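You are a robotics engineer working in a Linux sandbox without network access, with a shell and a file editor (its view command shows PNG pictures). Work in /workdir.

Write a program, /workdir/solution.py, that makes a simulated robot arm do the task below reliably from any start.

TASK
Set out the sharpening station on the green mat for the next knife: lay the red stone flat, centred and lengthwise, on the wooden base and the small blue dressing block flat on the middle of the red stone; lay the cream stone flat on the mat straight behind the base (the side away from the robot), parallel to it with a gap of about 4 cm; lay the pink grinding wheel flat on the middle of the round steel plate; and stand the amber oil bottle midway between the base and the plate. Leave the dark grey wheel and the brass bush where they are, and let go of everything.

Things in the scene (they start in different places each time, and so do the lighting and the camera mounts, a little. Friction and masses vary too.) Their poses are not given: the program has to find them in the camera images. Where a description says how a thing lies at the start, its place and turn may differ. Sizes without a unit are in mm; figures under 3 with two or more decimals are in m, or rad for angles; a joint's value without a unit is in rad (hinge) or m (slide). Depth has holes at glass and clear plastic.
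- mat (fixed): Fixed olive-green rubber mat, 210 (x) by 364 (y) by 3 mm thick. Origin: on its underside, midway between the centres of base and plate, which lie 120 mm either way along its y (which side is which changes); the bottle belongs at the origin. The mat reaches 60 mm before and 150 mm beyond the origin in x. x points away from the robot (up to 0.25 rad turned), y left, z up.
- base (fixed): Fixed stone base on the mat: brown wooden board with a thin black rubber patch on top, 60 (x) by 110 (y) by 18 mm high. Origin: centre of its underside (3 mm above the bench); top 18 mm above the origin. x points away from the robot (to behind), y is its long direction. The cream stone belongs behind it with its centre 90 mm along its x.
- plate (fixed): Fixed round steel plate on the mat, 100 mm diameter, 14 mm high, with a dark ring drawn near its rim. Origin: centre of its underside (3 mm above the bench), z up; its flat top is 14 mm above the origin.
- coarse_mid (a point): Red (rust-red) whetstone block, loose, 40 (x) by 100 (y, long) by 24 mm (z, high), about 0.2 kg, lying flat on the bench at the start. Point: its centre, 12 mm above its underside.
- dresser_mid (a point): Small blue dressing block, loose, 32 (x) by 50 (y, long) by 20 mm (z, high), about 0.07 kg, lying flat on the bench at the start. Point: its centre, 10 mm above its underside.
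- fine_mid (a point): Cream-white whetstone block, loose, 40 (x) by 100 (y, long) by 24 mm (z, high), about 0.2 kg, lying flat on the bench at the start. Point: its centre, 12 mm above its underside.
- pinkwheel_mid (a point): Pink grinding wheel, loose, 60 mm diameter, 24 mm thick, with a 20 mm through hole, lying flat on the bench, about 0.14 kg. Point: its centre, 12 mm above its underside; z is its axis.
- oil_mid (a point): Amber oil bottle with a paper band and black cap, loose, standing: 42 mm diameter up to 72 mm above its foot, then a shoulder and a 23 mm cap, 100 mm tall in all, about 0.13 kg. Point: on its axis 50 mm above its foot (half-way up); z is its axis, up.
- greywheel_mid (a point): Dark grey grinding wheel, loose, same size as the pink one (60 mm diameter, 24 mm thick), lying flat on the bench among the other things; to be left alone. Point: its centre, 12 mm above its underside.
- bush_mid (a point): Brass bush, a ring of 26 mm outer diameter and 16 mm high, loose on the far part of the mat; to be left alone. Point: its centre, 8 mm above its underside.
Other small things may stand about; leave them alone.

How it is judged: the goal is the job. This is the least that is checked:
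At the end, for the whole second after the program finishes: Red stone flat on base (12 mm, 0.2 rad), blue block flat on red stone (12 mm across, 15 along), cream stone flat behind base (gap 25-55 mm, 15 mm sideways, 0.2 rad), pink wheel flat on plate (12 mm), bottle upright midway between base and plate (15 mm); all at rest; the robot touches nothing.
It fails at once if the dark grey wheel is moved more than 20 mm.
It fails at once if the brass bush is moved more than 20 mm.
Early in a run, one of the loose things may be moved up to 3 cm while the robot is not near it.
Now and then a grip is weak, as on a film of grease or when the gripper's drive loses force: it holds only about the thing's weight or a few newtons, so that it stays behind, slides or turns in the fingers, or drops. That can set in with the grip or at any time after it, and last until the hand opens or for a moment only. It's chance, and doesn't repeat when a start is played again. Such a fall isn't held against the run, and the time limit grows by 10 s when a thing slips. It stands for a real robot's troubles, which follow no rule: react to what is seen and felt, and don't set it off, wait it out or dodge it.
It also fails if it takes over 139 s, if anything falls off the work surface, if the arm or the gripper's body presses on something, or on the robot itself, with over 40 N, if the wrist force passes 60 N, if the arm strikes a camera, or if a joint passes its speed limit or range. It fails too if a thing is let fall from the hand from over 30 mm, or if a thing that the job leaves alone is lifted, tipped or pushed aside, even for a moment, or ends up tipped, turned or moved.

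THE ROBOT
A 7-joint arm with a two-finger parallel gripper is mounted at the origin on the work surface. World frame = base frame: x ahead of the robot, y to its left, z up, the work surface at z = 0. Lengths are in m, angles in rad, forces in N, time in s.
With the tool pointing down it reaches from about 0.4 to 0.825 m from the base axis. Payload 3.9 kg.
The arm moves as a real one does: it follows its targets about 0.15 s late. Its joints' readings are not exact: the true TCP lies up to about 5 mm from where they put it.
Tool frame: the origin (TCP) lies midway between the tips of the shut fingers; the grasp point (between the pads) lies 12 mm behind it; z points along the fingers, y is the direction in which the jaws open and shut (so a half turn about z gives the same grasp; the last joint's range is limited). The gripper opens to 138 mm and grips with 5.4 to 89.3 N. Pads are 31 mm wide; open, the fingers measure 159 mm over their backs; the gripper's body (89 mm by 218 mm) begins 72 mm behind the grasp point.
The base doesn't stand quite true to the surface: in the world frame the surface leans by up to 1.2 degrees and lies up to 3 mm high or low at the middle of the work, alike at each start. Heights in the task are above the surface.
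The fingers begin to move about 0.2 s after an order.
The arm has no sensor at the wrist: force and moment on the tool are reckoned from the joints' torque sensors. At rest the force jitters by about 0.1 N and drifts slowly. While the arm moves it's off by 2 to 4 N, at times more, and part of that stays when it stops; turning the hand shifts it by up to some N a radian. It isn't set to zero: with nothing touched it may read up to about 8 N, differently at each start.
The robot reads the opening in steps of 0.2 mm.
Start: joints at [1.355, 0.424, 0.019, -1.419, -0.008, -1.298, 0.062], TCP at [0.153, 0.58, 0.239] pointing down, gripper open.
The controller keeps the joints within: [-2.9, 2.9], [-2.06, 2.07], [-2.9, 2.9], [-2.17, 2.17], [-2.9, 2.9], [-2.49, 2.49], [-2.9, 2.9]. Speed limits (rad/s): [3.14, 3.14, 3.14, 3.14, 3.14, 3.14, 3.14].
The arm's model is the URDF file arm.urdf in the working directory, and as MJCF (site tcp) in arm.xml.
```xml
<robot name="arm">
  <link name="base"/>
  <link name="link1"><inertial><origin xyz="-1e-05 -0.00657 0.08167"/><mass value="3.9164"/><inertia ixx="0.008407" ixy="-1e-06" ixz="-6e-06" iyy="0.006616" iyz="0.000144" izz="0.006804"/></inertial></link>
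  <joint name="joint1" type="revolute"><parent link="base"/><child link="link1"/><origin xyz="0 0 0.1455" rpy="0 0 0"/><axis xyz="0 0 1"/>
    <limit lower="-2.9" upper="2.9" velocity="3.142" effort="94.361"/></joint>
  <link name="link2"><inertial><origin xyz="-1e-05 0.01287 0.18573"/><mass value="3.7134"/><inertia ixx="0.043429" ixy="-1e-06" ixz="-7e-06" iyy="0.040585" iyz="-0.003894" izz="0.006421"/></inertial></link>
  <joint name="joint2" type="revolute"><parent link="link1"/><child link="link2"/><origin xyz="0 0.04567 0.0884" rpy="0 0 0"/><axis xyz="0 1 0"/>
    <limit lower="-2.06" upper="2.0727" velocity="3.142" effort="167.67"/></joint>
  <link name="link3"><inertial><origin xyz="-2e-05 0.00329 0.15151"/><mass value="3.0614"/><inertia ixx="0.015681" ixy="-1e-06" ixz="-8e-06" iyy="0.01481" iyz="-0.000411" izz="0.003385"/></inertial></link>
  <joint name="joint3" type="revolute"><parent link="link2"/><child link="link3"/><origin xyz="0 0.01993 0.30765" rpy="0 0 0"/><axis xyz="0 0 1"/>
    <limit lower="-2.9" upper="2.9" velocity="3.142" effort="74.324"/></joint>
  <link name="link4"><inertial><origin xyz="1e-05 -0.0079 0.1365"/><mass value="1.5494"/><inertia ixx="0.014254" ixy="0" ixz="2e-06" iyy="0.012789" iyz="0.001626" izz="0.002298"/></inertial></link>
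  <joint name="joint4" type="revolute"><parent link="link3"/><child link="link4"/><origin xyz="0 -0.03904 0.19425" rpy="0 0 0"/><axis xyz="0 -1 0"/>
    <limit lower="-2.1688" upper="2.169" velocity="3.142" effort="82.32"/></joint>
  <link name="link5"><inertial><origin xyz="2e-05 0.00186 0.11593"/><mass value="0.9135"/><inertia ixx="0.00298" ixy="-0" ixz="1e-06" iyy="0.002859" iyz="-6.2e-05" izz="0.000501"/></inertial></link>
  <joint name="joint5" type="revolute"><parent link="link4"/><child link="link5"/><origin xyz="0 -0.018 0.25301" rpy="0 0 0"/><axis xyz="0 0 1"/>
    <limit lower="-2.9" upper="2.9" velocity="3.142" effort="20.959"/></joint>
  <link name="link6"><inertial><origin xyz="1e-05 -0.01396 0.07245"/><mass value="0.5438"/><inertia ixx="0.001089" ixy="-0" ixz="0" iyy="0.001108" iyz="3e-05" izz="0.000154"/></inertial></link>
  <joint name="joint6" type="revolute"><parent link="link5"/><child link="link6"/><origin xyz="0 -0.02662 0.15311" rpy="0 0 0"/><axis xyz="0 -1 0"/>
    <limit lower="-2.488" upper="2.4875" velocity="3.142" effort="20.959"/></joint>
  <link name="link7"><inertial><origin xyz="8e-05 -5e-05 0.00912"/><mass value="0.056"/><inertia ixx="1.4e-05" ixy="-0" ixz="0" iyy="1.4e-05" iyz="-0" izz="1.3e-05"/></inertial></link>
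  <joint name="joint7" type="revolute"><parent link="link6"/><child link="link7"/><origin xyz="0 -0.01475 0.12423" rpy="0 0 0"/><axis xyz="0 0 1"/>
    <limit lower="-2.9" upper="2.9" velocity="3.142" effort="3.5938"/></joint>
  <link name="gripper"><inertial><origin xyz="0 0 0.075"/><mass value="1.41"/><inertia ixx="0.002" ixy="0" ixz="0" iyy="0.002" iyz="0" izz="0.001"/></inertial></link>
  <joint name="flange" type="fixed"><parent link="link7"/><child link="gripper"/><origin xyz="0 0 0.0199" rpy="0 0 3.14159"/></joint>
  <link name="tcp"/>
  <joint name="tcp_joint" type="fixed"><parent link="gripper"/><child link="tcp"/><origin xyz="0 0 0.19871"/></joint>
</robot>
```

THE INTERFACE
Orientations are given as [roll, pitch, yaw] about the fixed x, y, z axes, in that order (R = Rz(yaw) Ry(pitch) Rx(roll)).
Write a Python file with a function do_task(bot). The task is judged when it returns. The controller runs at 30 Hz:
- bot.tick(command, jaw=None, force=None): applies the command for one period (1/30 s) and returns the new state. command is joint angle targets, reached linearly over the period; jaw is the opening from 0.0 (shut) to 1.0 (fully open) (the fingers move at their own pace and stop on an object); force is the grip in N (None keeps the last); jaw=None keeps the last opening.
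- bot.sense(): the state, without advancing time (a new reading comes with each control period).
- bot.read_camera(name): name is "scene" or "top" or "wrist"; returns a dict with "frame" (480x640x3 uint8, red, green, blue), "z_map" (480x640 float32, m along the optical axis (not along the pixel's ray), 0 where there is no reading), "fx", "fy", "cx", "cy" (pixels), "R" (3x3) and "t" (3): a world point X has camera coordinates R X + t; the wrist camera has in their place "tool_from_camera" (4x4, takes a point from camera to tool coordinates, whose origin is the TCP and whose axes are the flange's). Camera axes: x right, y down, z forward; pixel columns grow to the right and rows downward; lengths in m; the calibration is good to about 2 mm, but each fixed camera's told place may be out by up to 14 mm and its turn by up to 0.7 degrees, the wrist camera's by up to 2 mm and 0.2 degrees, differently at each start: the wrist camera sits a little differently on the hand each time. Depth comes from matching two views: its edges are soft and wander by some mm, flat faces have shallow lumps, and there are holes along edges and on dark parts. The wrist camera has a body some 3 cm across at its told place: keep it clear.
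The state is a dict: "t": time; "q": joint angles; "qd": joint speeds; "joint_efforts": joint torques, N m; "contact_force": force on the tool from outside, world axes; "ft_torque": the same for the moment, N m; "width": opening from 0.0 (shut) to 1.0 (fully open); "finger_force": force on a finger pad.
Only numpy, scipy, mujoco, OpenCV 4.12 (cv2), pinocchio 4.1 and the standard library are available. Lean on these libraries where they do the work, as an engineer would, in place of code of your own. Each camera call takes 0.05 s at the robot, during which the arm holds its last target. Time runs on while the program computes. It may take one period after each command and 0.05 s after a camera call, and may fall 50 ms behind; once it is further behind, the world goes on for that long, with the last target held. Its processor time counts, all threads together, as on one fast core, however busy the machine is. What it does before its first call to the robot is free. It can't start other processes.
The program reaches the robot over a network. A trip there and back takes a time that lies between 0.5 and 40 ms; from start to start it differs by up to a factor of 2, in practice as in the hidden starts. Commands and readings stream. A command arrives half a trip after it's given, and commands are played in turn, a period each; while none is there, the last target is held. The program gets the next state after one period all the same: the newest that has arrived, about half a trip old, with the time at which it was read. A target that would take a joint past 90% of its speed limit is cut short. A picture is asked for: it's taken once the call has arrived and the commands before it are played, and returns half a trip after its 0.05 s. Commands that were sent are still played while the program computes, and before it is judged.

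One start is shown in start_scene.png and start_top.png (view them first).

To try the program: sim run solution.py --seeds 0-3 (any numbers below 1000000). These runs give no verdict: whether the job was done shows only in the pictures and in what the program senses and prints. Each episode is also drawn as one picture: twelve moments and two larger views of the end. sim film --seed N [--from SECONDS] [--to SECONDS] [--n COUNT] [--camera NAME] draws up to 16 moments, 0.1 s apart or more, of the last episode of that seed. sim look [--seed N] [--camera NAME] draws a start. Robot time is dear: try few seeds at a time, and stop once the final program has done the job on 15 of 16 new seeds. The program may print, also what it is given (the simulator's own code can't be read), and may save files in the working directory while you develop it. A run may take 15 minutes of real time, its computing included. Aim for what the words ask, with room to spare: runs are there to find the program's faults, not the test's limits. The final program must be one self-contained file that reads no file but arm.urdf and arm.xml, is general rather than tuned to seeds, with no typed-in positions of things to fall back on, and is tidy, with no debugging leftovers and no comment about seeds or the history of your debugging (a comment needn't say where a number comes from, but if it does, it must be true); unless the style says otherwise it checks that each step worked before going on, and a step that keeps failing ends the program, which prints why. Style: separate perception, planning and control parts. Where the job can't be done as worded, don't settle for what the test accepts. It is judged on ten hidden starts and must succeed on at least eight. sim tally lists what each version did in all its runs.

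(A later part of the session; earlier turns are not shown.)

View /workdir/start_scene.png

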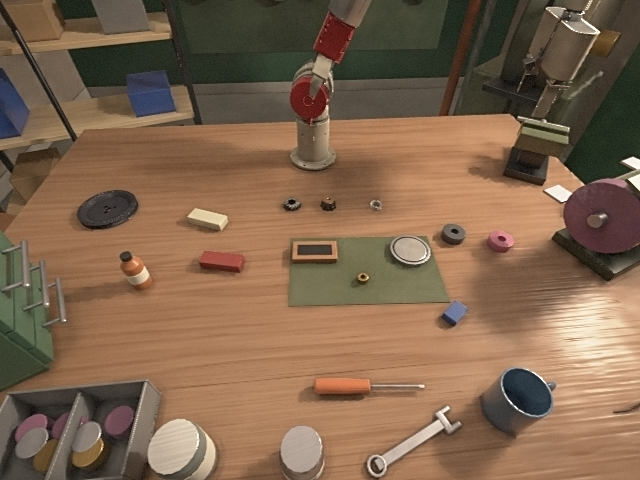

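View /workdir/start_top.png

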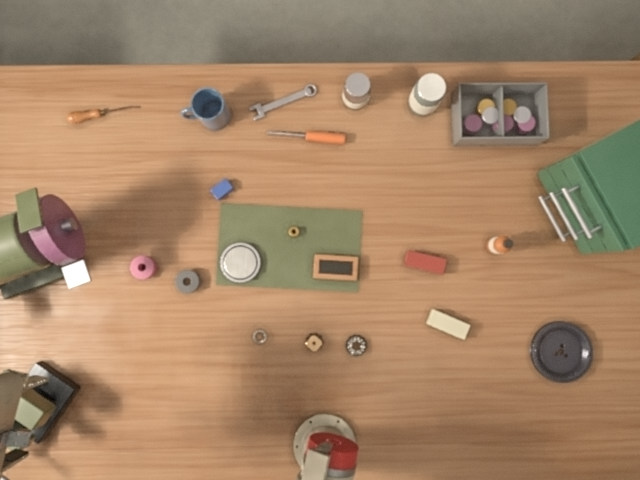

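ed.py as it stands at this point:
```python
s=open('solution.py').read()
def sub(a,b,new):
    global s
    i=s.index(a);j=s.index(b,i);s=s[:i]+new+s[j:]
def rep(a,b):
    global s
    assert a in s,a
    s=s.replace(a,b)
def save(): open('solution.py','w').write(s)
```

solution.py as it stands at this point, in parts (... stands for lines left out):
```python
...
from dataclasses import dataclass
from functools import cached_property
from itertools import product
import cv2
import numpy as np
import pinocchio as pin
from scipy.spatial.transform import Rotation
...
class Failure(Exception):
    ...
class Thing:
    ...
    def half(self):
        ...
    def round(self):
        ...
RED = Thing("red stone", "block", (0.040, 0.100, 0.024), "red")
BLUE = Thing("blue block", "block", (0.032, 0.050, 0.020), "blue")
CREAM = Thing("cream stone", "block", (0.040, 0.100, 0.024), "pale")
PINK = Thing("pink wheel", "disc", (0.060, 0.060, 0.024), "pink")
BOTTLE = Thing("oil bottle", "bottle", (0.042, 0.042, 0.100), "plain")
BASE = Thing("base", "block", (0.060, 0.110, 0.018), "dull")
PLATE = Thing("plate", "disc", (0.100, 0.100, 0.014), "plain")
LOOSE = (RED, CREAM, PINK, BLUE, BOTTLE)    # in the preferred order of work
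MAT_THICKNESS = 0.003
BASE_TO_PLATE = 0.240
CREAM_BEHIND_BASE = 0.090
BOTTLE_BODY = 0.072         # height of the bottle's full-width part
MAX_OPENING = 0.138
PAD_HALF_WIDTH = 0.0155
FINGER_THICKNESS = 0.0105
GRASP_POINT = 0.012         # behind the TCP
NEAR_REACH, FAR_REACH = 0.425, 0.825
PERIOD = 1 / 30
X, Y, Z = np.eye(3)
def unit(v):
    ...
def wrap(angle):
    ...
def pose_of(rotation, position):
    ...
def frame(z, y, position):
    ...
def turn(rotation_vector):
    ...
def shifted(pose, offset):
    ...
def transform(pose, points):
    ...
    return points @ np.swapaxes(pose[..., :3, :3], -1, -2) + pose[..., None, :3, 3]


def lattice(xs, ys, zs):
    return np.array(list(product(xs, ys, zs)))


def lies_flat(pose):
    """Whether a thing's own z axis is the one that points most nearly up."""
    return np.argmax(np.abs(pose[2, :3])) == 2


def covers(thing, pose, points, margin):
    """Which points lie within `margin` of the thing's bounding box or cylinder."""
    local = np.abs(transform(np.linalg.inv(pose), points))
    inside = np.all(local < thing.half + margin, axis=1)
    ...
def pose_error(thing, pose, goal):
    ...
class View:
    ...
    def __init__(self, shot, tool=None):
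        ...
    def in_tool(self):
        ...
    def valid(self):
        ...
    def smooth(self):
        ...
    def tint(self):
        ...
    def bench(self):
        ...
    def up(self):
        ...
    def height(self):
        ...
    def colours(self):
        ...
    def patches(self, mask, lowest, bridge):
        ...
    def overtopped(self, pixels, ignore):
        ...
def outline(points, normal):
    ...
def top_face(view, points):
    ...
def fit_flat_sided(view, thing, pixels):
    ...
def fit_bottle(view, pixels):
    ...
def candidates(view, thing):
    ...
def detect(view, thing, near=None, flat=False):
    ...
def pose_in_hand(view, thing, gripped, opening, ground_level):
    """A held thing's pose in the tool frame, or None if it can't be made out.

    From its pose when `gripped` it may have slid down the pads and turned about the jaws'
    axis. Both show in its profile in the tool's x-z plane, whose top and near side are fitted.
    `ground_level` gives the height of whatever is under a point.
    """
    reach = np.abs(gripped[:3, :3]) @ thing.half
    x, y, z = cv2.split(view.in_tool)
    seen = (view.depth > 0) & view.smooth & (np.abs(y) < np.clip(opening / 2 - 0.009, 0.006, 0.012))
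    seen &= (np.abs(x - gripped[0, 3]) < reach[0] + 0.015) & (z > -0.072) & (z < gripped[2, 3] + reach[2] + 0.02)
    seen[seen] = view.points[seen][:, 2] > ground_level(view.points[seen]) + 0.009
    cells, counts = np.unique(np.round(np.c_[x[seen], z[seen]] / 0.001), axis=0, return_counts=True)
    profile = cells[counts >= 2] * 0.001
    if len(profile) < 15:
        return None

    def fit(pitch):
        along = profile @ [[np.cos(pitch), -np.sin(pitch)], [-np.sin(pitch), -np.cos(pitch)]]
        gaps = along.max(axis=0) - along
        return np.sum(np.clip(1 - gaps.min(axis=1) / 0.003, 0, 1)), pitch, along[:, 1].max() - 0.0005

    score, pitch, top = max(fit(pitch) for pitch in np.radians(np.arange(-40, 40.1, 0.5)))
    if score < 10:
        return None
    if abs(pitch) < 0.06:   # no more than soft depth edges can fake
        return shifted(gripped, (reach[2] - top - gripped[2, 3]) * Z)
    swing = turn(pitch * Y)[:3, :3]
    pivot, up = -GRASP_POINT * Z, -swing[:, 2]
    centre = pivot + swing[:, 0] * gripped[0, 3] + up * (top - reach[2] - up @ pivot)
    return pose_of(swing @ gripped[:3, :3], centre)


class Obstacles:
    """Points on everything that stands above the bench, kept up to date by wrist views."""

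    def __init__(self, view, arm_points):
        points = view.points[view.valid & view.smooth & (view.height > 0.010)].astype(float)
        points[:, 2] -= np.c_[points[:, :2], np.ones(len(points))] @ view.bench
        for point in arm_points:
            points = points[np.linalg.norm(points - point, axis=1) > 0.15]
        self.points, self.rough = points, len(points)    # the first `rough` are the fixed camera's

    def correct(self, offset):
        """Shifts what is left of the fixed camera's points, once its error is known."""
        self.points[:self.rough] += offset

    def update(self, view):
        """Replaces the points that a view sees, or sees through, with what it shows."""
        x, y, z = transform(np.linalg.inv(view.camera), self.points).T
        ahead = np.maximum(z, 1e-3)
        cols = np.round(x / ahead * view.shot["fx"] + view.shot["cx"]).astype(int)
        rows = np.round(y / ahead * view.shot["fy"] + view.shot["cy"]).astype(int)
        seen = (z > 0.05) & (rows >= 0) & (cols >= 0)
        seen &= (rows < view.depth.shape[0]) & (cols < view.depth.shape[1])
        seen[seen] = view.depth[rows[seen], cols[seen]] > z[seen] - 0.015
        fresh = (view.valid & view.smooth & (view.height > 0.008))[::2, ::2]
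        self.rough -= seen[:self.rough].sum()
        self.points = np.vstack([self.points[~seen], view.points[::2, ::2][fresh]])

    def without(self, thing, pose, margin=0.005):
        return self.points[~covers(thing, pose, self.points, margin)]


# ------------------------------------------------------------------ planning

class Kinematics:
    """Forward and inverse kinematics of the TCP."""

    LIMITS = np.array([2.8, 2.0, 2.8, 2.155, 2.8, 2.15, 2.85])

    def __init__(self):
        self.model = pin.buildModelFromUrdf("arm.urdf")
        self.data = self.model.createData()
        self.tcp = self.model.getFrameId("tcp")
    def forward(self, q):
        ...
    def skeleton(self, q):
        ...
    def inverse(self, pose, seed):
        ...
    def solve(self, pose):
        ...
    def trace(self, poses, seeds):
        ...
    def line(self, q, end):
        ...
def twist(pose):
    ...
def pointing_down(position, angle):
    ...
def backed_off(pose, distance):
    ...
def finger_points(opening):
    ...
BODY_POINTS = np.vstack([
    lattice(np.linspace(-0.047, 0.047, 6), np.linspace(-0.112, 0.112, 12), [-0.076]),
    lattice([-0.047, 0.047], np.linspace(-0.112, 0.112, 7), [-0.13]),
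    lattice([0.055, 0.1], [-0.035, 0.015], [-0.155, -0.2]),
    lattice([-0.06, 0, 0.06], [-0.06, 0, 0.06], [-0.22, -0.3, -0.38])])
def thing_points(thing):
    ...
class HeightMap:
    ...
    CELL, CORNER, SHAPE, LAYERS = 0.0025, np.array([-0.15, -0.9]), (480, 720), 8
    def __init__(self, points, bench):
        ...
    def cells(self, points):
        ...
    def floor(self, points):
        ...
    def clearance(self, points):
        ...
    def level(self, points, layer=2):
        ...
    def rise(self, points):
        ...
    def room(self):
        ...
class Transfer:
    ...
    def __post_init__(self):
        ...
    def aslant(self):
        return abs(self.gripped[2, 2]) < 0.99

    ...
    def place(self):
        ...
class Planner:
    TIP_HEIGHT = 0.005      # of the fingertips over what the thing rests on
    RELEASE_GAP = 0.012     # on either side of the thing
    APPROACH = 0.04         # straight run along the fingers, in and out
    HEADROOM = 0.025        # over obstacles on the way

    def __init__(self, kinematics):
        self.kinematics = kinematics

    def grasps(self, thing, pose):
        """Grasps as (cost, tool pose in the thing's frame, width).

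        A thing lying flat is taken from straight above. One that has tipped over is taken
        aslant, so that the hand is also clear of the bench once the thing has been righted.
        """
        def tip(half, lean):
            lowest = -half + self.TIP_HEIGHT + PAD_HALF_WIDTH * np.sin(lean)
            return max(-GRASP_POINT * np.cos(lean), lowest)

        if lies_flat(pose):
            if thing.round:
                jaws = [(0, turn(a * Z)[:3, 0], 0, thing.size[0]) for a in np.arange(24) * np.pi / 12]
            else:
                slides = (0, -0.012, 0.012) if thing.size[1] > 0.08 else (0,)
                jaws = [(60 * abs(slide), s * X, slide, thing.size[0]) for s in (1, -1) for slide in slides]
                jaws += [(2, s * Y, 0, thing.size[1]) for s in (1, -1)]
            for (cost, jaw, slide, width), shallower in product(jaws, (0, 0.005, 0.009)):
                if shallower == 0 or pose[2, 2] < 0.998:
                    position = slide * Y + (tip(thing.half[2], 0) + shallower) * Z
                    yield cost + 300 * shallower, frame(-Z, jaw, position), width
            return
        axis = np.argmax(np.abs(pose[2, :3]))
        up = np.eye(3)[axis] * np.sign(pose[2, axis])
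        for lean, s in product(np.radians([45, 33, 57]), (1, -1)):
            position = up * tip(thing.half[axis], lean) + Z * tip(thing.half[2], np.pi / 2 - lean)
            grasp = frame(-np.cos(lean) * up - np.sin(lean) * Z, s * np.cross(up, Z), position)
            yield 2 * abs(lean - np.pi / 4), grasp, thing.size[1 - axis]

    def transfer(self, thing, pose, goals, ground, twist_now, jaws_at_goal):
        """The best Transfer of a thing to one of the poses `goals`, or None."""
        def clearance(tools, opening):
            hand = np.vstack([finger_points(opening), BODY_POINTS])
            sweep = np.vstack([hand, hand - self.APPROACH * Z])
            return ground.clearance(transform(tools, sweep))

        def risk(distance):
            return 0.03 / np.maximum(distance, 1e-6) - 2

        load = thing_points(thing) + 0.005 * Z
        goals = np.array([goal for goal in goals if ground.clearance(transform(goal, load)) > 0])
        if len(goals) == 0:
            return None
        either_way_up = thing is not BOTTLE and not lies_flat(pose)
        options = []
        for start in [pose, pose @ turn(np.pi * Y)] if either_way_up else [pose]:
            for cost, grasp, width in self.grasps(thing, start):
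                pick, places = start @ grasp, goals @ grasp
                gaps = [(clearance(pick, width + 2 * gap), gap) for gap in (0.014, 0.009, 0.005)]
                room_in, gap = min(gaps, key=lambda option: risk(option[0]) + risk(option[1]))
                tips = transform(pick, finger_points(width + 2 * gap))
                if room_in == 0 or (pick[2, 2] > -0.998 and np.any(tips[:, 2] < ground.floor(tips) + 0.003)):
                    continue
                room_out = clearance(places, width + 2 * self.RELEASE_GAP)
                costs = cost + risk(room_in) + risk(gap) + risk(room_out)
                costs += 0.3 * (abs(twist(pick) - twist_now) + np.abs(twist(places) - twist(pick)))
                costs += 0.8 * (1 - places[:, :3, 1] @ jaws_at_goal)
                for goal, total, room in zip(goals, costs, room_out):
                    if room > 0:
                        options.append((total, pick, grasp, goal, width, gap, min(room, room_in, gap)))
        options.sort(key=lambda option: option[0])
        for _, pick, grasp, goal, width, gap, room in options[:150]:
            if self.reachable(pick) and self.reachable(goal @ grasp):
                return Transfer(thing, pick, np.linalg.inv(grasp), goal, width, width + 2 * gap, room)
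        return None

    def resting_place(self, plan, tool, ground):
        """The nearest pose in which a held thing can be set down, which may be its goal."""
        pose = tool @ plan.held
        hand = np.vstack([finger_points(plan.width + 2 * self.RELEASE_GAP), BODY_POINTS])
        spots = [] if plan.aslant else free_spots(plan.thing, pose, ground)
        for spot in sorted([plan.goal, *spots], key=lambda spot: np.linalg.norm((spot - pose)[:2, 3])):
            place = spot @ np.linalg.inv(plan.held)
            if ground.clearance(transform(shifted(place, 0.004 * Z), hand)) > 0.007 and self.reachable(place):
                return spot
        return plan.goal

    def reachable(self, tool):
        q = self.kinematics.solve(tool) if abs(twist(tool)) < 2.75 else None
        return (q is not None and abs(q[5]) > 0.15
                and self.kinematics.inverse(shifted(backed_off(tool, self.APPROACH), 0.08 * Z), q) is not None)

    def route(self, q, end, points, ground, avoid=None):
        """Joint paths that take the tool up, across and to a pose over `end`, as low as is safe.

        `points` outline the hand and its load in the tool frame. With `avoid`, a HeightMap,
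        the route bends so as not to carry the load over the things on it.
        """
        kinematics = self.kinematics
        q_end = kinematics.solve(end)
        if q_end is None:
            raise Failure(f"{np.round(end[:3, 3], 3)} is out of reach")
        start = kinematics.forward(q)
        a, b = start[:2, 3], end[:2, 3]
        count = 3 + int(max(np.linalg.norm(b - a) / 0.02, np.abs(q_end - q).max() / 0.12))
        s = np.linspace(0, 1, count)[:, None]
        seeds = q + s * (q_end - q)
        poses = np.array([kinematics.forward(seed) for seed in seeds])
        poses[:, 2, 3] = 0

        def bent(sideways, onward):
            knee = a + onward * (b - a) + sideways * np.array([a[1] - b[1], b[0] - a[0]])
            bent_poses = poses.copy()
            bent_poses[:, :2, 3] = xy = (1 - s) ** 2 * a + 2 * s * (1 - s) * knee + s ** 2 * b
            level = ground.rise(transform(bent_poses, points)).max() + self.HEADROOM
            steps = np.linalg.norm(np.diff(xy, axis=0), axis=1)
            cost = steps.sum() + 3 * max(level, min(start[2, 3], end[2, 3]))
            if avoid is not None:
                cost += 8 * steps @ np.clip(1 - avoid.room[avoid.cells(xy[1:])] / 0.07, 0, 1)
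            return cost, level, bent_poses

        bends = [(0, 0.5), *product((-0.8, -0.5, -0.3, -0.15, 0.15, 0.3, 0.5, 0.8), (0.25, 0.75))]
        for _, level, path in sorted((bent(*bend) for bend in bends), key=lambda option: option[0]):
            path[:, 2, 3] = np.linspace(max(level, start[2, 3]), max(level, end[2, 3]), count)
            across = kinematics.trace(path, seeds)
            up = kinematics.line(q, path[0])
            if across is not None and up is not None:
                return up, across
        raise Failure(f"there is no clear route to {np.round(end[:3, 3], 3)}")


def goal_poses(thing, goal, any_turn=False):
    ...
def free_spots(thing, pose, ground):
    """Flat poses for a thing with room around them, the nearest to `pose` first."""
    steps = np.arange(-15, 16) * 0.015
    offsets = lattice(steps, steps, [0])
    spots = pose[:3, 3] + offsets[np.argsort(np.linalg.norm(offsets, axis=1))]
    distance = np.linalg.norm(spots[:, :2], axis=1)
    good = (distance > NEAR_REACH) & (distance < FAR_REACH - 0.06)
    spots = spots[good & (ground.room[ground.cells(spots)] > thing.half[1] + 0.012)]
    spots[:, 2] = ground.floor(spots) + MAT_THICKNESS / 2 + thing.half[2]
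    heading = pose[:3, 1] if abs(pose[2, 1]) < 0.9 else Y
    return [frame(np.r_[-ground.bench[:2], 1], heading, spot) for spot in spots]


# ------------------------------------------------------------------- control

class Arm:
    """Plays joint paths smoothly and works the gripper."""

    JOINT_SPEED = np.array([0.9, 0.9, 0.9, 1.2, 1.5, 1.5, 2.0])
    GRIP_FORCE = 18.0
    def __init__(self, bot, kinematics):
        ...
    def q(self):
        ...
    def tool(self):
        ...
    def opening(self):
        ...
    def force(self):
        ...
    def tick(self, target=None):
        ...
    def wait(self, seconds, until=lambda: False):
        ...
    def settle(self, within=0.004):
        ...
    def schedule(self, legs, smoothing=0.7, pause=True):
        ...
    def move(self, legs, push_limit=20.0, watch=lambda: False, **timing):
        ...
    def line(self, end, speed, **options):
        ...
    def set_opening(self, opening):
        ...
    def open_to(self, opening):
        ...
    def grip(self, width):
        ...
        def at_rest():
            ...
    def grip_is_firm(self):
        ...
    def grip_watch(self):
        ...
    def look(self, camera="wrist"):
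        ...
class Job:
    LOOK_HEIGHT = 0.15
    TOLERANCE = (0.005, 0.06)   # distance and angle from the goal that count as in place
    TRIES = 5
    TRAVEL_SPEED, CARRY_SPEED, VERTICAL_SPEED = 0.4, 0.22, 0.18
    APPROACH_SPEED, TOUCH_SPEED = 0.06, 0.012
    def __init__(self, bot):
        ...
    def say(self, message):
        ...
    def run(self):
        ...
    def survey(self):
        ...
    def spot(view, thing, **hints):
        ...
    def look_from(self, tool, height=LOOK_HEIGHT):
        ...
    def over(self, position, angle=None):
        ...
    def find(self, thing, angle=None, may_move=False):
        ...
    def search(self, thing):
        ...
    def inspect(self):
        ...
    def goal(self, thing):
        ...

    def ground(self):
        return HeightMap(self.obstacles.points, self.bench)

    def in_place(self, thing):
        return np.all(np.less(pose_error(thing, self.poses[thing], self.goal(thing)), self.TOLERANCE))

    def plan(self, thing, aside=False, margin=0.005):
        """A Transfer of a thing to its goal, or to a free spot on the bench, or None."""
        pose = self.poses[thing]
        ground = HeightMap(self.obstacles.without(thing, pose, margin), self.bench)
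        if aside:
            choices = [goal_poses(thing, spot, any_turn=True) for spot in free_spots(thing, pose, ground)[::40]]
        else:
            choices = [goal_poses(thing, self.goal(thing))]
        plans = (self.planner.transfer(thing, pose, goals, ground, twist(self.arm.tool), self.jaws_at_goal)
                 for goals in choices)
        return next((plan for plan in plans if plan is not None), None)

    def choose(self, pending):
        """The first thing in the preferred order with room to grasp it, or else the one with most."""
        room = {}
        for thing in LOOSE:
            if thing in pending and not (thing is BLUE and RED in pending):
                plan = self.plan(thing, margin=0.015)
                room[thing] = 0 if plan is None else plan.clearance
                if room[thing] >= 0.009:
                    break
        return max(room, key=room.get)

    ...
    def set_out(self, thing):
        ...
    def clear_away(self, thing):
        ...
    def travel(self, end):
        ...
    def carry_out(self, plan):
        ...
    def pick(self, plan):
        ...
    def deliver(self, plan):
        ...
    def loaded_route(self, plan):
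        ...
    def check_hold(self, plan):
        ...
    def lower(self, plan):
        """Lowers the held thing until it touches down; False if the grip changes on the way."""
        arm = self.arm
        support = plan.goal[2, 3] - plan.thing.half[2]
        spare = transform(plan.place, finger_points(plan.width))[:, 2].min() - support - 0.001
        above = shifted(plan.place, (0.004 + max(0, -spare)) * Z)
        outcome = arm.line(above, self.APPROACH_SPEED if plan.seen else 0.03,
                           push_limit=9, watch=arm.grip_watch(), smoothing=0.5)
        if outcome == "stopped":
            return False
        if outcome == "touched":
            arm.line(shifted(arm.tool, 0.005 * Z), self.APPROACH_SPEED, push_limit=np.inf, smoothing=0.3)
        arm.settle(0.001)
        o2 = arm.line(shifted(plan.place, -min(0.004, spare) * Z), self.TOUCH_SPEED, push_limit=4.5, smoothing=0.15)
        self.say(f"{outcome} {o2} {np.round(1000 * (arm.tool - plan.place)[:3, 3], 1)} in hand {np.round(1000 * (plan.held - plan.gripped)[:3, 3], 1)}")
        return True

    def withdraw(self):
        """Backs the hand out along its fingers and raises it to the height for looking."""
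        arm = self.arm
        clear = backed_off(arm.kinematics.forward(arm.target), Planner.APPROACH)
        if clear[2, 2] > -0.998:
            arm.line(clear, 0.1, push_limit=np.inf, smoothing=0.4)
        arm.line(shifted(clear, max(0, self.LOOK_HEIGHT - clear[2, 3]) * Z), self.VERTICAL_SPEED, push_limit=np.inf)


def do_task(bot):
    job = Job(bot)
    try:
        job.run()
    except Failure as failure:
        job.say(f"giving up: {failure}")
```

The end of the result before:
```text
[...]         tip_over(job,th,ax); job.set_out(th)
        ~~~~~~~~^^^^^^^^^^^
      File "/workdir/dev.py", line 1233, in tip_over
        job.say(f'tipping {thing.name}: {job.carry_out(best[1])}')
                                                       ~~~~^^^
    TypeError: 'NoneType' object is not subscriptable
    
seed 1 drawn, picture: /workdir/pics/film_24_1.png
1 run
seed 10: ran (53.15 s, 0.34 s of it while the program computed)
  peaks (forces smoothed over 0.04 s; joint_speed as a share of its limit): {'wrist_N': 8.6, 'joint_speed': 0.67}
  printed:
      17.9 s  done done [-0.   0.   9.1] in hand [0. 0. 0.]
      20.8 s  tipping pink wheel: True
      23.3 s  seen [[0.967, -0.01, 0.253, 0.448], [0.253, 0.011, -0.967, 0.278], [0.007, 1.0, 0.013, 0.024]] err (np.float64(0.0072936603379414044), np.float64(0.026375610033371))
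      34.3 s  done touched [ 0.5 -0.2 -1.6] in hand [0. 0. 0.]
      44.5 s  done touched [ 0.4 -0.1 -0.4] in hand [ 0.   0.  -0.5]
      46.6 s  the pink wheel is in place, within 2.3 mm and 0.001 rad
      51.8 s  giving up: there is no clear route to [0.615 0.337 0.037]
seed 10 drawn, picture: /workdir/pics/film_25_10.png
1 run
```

```bash
cd /workdir; cat > t_plan.py <<'E'
import time,sys,collections
from solution import *
np.set_printoptions(precision=2,suppress=True,linewidth=200)
class Bot:
    def __init__(s,q): s.q=q;s.t=0;s.w=1;s.vmax=0;s.obj=0
    def sense(s): return dict(t=s.t,q=s.q,qd=np.zeros(7),contact_force=np.zeros(3),width=s.w,finger_force=18)
    def tick(s,q,jaw=None,force=None):
        s.vmax=max(s.vmax,abs(q-s.q).max()*30);s.q=q;s.t+=1/30;s.w=max(jaw,s.obj/.138);return s.sense()
class J(Job):
    def say(s,m): pass
    def check_hold(s,plan): plan.seen=True;return True
rng=np.random.default_rng(int(sys.argv[1]));K=Kinematics();C=collections.Counter();T=[]
def solid(th,P):
    g=lattice(*[np.arange(-h,h+1e-4,0.003) for h in th.half[:2]],[th.half[2]])
    if th.round:g=g[np.hypot(g[:,0],g[:,1])<=th.half[0]]
    return transform(P,g)
for i in range(int(sys.argv[2])):
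    th=LOOSE[i%5];r=rng.uniform(.40,.78);az=rng.uniform(-.9,.9);p=np.array([r*np.cos(az),r*np.sin(az),0])
    mat=pose_of(turn(rng.uniform(-.25,.25)*Z)[:3,:3],[rng.uniform(.44,.6),rng.uniform(-.07,.07),0]);sd=rng.choice([-1,1])
    if (abs(transform(np.linalg.inv(mat),p[None])[0,:2]-[.04,0])<[.15,.24]).all(): continue
    ax=rng.choice([0,0,1]) if not th.round else 0
    flat=sys.argv[3]=='flat'
    P=turn(rng.uniform(-3.2,3.2)*Z)@(np.eye(4) if flat else turn(np.pi/2*np.eye(3)[1-ax]));P[:3,3]=p+th.half[2 if flat else ax]*Z
    q=K.solve(pointing_down(p+0.15*Z,rng.uniform(-2.6,2.6)))
    bot=Bot(q);j=J(bot);j.poses={BASE:mat@pose_of(np.eye(3),[0,.12*sd,.012]),PLATE:mat@pose_of(np.eye(3),[0,-.12*sd,.010]),th:P}
    for o in (RED,CREAM,PINK,BLUE,BOTTLE):
        if o is not th and (o is RED or rng.random()<.6) and not(th is RED and o is BLUE): j.poses[o]=j.goal(o)
    j.poses[th]=P
    j.obstacles=Obstacles.__new__(Obstacles);j.obstacles.points=np.vstack([solid(t,Q) for t,Q in j.poses.items() if t is not th]);j.jaws_at_goal=mat[:3,0]
    t=time.process_time();plan=j.plan(th);kind='direct'
    if plan is None: plan=j.plan(th,aside=True);kind='aside'
    T.append(time.process_time()-t)
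    if plan is None: C['noplan']+=1;print('noplan',th.name,ax,round(r,2),P[:3,2]);continue
    stage='pick'
    try:
        bot.obj=plan.width;j.pick(plan);stage='deliver';j.deliver(plan);stage='withdraw';j.withdraw();stage='look'
        j.travel(pose_of(j.over(plan.goal[:3,3])[:3,:3],[*plan.goal[:2,3],.15]));C[kind]+=1
        if bot.t>16 or bot.vmax>2.3: print('slow/fast',bot.t,bot.vmax)
    except Failure as f: C[stage]+=1;print(stage,th.name,round(r,2),f,'\n  ',bot.q,K.solve(plan.pick),K.solve(plan.place))
print(C,np.mean(T),max(T))
E
python t_plan.py 0 200 flat | tail -30; python t_plan.py 0 200 tipped | tail -70
```

View /workdir/pics/film_24_1.png

```text
noplan pink wheel 0 0.41 [0. 0. 1.]
noplan pink wheel 0 0.42 [0. 0. 1.]
noplan cream stone 0 0.41 [0. 0. 1.]
noplan blue block 0 0.42 [0. 0. 1.]
Counter({'direct': 123, 'noplan': 4}) 0.029539963590551176 0.469434782
withdraw cream stone 0.77 [0.59 0.13 0.15] is out of reach 
   [ 0.17  1.17  0.   -0.74  0.2  -1.99  0.27] [-0.02  0.73 -0.   -1.77  1.77 -0.36 -2.16] [ 0.18  1.13  0.   -0.9   0.2  -1.88  0.25]
pick pink wheel 0.68 there is no clear route to [ 0.55 -0.35  0.08] 
   [-0.53  0.64  0.   -1.28 -0.   -1.21  1.99] [-0.46  0.62 -0.   -2.12  0.39  0.39 -0.22] [ 0.66  0.83 -0.   -1.6  -0.41 -1.42 -0.38]
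slow/fast 16.16666666666663 1.7510365909623138
noplan cream stone 0 0.67 [0.89 0.46 0.  ]
noplan oil bottle 0 0.5 [-1.   0.1  0. ]
noplan oil bottle 0 0.77 [0.67 0.75 0.  ]
withdraw red stone 0.43 [ 0.49 -0.19  0.06] is out of reach 
   [-0.59  0.45 -0.   -2.14  1.28 -0.43 -1.98] [ 0.9   1.01  0.   -1.4  -0.18 -1.72 -0.15] [-0.59  0.44 -0.   -2.14  1.26 -0.43 -1.95]
noplan oil bottle 0 0.46 [-0.22  0.98  0.  ]
pick cream stone 0.73 there is no clear route to [ 0.64 -0.28  0.1 ] 
   [-0.37  0.74  0.   -1.12 -0.   -1.29 -1.78] [-0.3   0.62 -0.   -1.97  0.68  0.27 -0.49] [ 0.6   0.92 -0.   -1.45 -0.69 -1.3  -0.67]
noplan oil bottle 0 0.54 [-0.99 -0.1   0.  ]
pick oil bottle 0.64 [ 0.56 -0.27  0.08] is out of reach 
   [-0.4   0.56  0.   -1.43 -0.   -1.15  2.04] [-0.45  0.56  0.   -2.15 -2.4  -0.18  2.6 ] [ 0.41  0.96 -0.   -1.45 -0.61 -1.57 -0.47]
noplan oil bottle 0 0.75 [ 0.75 -0.67  0.  ]
pick oil bottle 0.7 [0.5  0.47 0.07] is out of reach 
   [ 0.8   0.68  0.   -1.22 -0.   -1.24 -1.2 ] [ 0.74  0.66 -0.   -2.1  -0.32  0.42  0.17] [ 0.38  0.77 -0.   -1.72 -0.76 -1.18 -0.63]
pick red stone 0.77 there is no clear route to [ 0.53 -0.52  0.1 ] 
   [-0.72  0.84  0.   -0.92 -0.   -1.38 -0.79] [-0.75  0.67 -0.   -1.94 -0.27  0.26  0.19] [ 0.15  0.65  0.   -2.05 -0.88 -1.02 -0.48]
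pick cream stone 0.77 there is no clear route to [0.67 0.29 0.1 ] 
   [ 0.45  0.82  0.   -0.96 -0.   -1.36  0.27] [ 0.41  0.66  0.   -1.96 -0.3   0.27  0.21] [-0.49  0.85 -0.   -1.48  0.77 -1.26  0.79]
pick red stone 0.62 the red stone is out of reach 
   [ 0.62  0.53  0.   -1.49 -0.   -1.13  0.14] [ 0.78  0.57 -0.   -2.15 -1.58 -0.41  2.3 ] [ 0.12  1.06  0.   -1.17  0.27 -1.88  0.25]
noplan oil bottle 0 0.76 [ 0.76 -0.65  0.  ]
noplan red stone 0 0.44 [ 0.93 -0.37  0.  ]
withdraw cream stone 0.77 [ 0.6  -0.05  0.15] is out of reach 
   [ 0.01  1.18 -0.   -0.75 -0.09 -1.99 -0.12] [-0.44  0.94 -0.   -1.44 -0.99 -1.    2.19] [ 0.01  1.14  0.   -0.91 -0.09 -1.87 -0.11]
pick pink wheel 0.75 the pink wheel is out of reach 
   [ 0.52  0.79  0.   -1.02 -0.   -1.33 -2.44] [ 0.61  0.69 -0.   -1.88  0.91  0.29 -0.66] [-0.12  0.88  0.   -1.45 -0.04 -1.6  -0.04]
pick oil bottle 0.49 the oil bottle is out of reach 
   [ 0.48  0.3  -0.   -1.85 -0.   -0.99 -1.45] [-0.07  0.6   0.   -2.15  1.31 -0.81 -2.59] [ 0.33  0.72 -0.   -1.84 -0.77 -1.14 -0.57]
noplan blue block 0 0.73 [0.8 0.6 0. ]
noplan oil bottle 0 0.53 [-0.8 -0.6  0. ]
withdraw cream stone 0.61 [ 0.58 -0.14  0.15] is out of reach 
   [-0.17  1.18 -0.   -0.76 -0.03 -2.   -0.05] [ 0.92  0.67 -0.   -2.13 -1.53 -0.74  2.65] [-0.17  1.13  0.   -0.92 -0.03 -1.88 -0.04]
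Counter({'direct': 94, 'aside': 10, 'noplan': 10, 'pick': 9, 'withdraw': 4}) 0.09792492113385824 1.856758600000001
```

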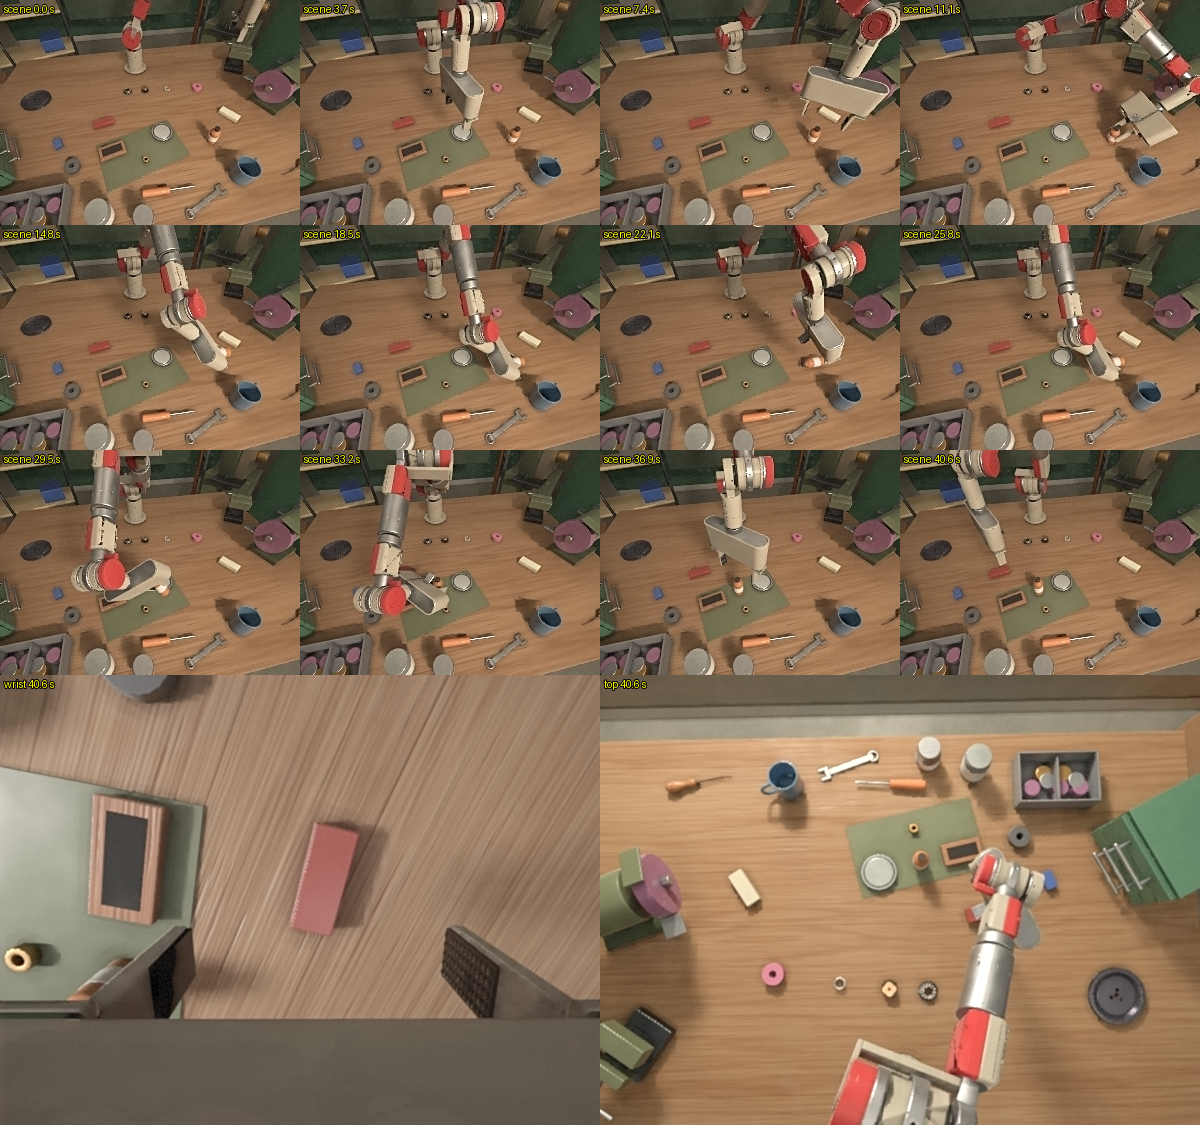

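```bash
cd /workdir; python - <<'E'
from ed import *
sub("    def grasps(self","    def transfer(self",'''    def tip_depth(self, half, lean):
        """Where the TCP goes, from a thing's centre upward, with the hand leaning by `lean`."""
        lowest = -half + self.TIP_HEIGHT + PAD_HALF_WIDTH * abs(np.sin(lean))
        return max(-GRASP_POINT * np.cos(lean), lowest)

    def top_grasps(self, thing, pose):
        """Grasps from above, as (cost, tool pose in the thing's frame, width)."""
        axis, up = upward_axis(pose)
        if thing.round and axis == 2:
            jaws = [(0, turn(angle * Z)[:3, 0], 0, thing.size[0]) for angle in np.arange(24) * np.pi / 12]
        elif axis == 2:
            slides = (0, -0.012, 0.012) if thing.size[1] > 0.08 else (0,)
            jaws = [(60 * abs(slide), s * X, slide, thing.size[0]) for s in (1, -1) for slide in slides]
            jaws += [(2, s * Y, 0, thing.size[1]) for s in (1, -1)]
        else:
            jaws = [(0, s * np.cross(up, Z), 0, thing.size[1 - axis]) for s in (1, -1)]
        # Leaning the hand extends its reach; a shallower hold keeps the low finger
        # off the bench when the thing is propped up on something.
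        at_edge = not NEAR_REACH + 0.02 < np.linalg.norm(pose[:2, 3]) < FAR_REACH - 0.03
        leans = (0, -0.1, 0.1, -0.25, 0.25) if at_edge else (0,)
        raises = (0, 0.005, 0.009) if pose[2, :3] @ up < 0.998 else (0,)
        for (cost, jaw, slide, width), lean, raised in product(jaws, leans, raises):
            position = slide * Y + (self.tip_depth(thing.half[axis], lean) + raised) * up
            yield cost + 8 * abs(lean) + 300 * raised, frame(-up, jaw, position) @ turn(lean * Y), width

    def righting_grasps(self, thing, pose):
        """Slanted grasps of a tipped thing, in which the hand clears the bench once it is flat too."""
        axis, up = upward_axis(pose)
        for lean, s in product(np.radians([45, 33, 57] + [22] * (thing is BOTTLE)), (1, -1)):
            position = (up * self.tip_depth(thing.half[axis], lean)
                        + Z * self.tip_depth(thing.half[2], np.pi / 2 - lean))
            grasp = frame(-np.cos(lean) * up - np.sin(lean) * Z, s * np.cross(up, Z), position)
            yield 2 * abs(lean - np.pi / 4), grasp, thing.size[1 - axis]

''')
rep('''def lies_flat(pose):
    """Whether a thing's own z axis is the one that points most nearly up."""
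    return np.argmax(np.abs(pose[2, :3])) == 2
''','''def upward_axis(pose):
    """Which of a thing's own axes is nearest to the vertical, and its upward end."""
    axis = np.argmax(np.abs(pose[2, :3]))
    return axis, np.eye(3)[axis] * np.sign(pose[2, axis])


def lies_flat(pose):
    return upward_axis(pose)[0] == 2
''')
rep('''        load = thing_points(thing) + 0.005 * Z
        goals = np.array([goal for goal in goals if ground.clearance(transform(goal, load)) > 0])
''','''        goals = np.array(goals)
        goals = goals[ground.clearance(transform(goals, thing_points(thing)) + 0.005 * Z) > 0]
''')
rep('''        either_way_up = thing is not BOTTLE and not lies_flat(pose)
        options = []
        for start in [pose, pose @ turn(np.pi * Y)] if either_way_up else [pose]:
            for cost, grasp, width in self.grasps(thing, start):
''','''        righting = lies_flat(goals[0]) and not lies_flat(pose)
        grasps = self.righting_grasps if righting else self.top_grasps
        options = []
        for start in [pose, pose @ turn(np.pi * Y)] if righting and thing is not BOTTLE else [pose]:
            for cost, grasp, width in grasps(thing, start):
''')
rep('''                if room_in == 0 or (pick[2, 2] > -0.998 and np.any(tips[:, 2] < ground.floor(tips) + 0.003)):
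                    continue
''','''                scrapes = abs(pick[2, 1]) > 0.05 and np.any(tips[:, 2] < ground.floor(tips) + 0.003)
                if room_in == 0 or scrapes or not self.reachable(pick):
                    continue
''')
rep("if self.reachable(pick) and self.reachable(goal @ grasp):","if self.reachable(goal @ grasp):")
sub("    def reachable(self","    def route(",'''    def reachable(self, tool):
        """Whether the tool can be brought to a pose from above, with the wrist well bent throughout."""
        ready = backed_off(tool, self.APPROACH)
        q = self.kinematics.solve(tool)
        for pose in (ready, shifted(ready, 0.1 * Z)):
            if q is None or q[5] > -0.4 or abs(q[6]) > 2.75:
                return False
            q = self.kinematics.inverse(pose, q)
        return q is not None and q[5] < -0.3

''')
rep("2.8, 2.155, 2.8","2.8, 2.145, 2.8")
rep('''        return abs(self.gripped[2, 2]) < 0.99''','''        return np.abs(self.gripped[2, :3]).max() < 0.95''')
# in-hand fit in a levelled tool frame
rep('''    reach = np.abs(gripped[:3, :3]) @ thing.half
    x, y, z = cv2.split(view.in_tool)
''','''    axis, _ = upward_axis(gripped)
    level = turn(-np.arctan(gripped[0, axis] / gripped[2, axis]) * Y)   # takes out the hand's lean
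    gripped = level @ gripped
    reach = np.abs(gripped[:3, :3]) @ thing.half
    x, y, z = cv2.split(cv2.transform(view.in_tool, level[:3]))
''')
rep("(z > -0.072) & (z < gripped[2, 3] + reach[2] + 0.02)","(z < gripped[2, 3] + reach[2] + 0.02)\n    seen &= view.in_tool[..., 2] > -0.072   # not the gripper's body")
rep("return shifted(gripped, (reach[2]","return level.T @ shifted(gripped, (reach[2]")
rep("return pose_of(swing @ gripped","return level.T @ pose_of(swing @ gripped")
rep("support = plan.goal[2, 3] - plan.thing.half[2]","support = plan.goal[2, 3] - plan.thing.half[upward_axis(plan.goal)[0]]")
rep("spots = [] if plan.aslant else free_spots(plan.thing, pose, ground)","spots = free_spots(plan.thing, pose, ground) if lies_flat(pose) and not plan.aslant else []")
rep("> thing.half[1] + 0.012)]","> thing.half.max() + 0.012)]")
rep('''# ------------------------------------------------------------------- control''','''def laid_crosswise(thing, pose, spot):
    """Poses on `spot` for a tipped thing as it lies, turned so that the hand can right it sideways."""
    axis, up = upward_axis(pose)
    own = np.column_stack([np.cross(Z, up), Z, up])
    centre = spot[:3, 3] + (thing.half[axis] - thing.half[2]) * Z
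    return [frame(spot[:3, 2], s * np.cross(Z, centre), centre) @ pose_of(own.T, 0) for s in (1, -1)]


# ------------------------------------------------------------------- control''')
sub("    def plan(self","    def choose(",'''    def plan(self, thing, aside=False, margin=0.005):
        """A Transfer of a thing to its goal, or else to a free spot on the bench, or None."""
        pose = self.poses[thing]
        ground = HeightMap(self.obstacles.without(thing, pose, margin), self.bench)
        if aside:
            spots = free_spots(thing, pose, ground)[::60]
            choices = [goal_poses(thing, spot, any_turn=True) for spot in spots[:3]]
            if not lies_flat(pose):
                roomy = [spot for spot in spots if ground.room[ground.cells(spot[:3, 3])] > 0.11]
                choices += [laid_crosswise(thing, pose, spot) for spot in roomy
                            if 0.53 < np.linalg.norm(spot[:2, 3]) < 0.7]
        else:
            choices = [goal_poses(thing, self.goal(thing))]
        plans = (self.planner.transfer(thing, pose, goals, ground, twist(self.arm.tool), self.jaws_at_goal)
                 for goals in choices)
        return next((plan for plan in plans if plan is not None), None)

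''')
sub("    def withdraw(self)","def do_task",'''    def withdraw(self):
        """Backs the hand out along its fingers and, if it points down, up to the height for looking."""
        arm = self.arm
        clear = backed_off(arm.kinematics.forward(arm.target), Planner.APPROACH)
        if clear[2, 2] > -0.998:
            arm.line(clear, 0.1, push_limit=np.inf, smoothing=0.4)
        else:
            raised = shifted(clear, max(0, self.LOOK_HEIGHT - clear[2, 3]) * Z)
            arm.line(raised, self.VERTICAL_SPEED, push_limit=np.inf)


''')
rep("TRIES = 5","TRIES = 6")
save()
E
sed -i "s/C\[kind\]+=1/C[kind+str(lies_flat(plan.goal))]+=1/; s/r=rng.uniform(.40,.78)/r=rng.uniform(.37,.8)/" t_plan.py
python t_plan.py 0 400 flat | tail -30 & python t_plan.py 0 300 tipped > o.txt; wait; tail -60 o.txt
```

```text
Counter({'directTrue': 255}) 0.03257104265882348 0.16361498899999916
noplan oil bottle 0 0.41 [-1.    0.01  0.  ]
noplan red stone 1 0.44 [-0.66 -0.75  0.  ]
noplan oil bottle 0 0.37 [-0.6 -0.8  0. ]
slow/fast 16.533333333333314 2.000000000000013
noplan red stone 0 0.43 [0.99 0.16 0.  ]
noplan oil bottle 0 0.4 [0.38 0.93 0.  ]
Counter({'directTrue': 128, 'asideTrue': 41, 'asideFalse': 21, 'noplan': 5}) 0.036904535769230716 0.11260606000000006
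```

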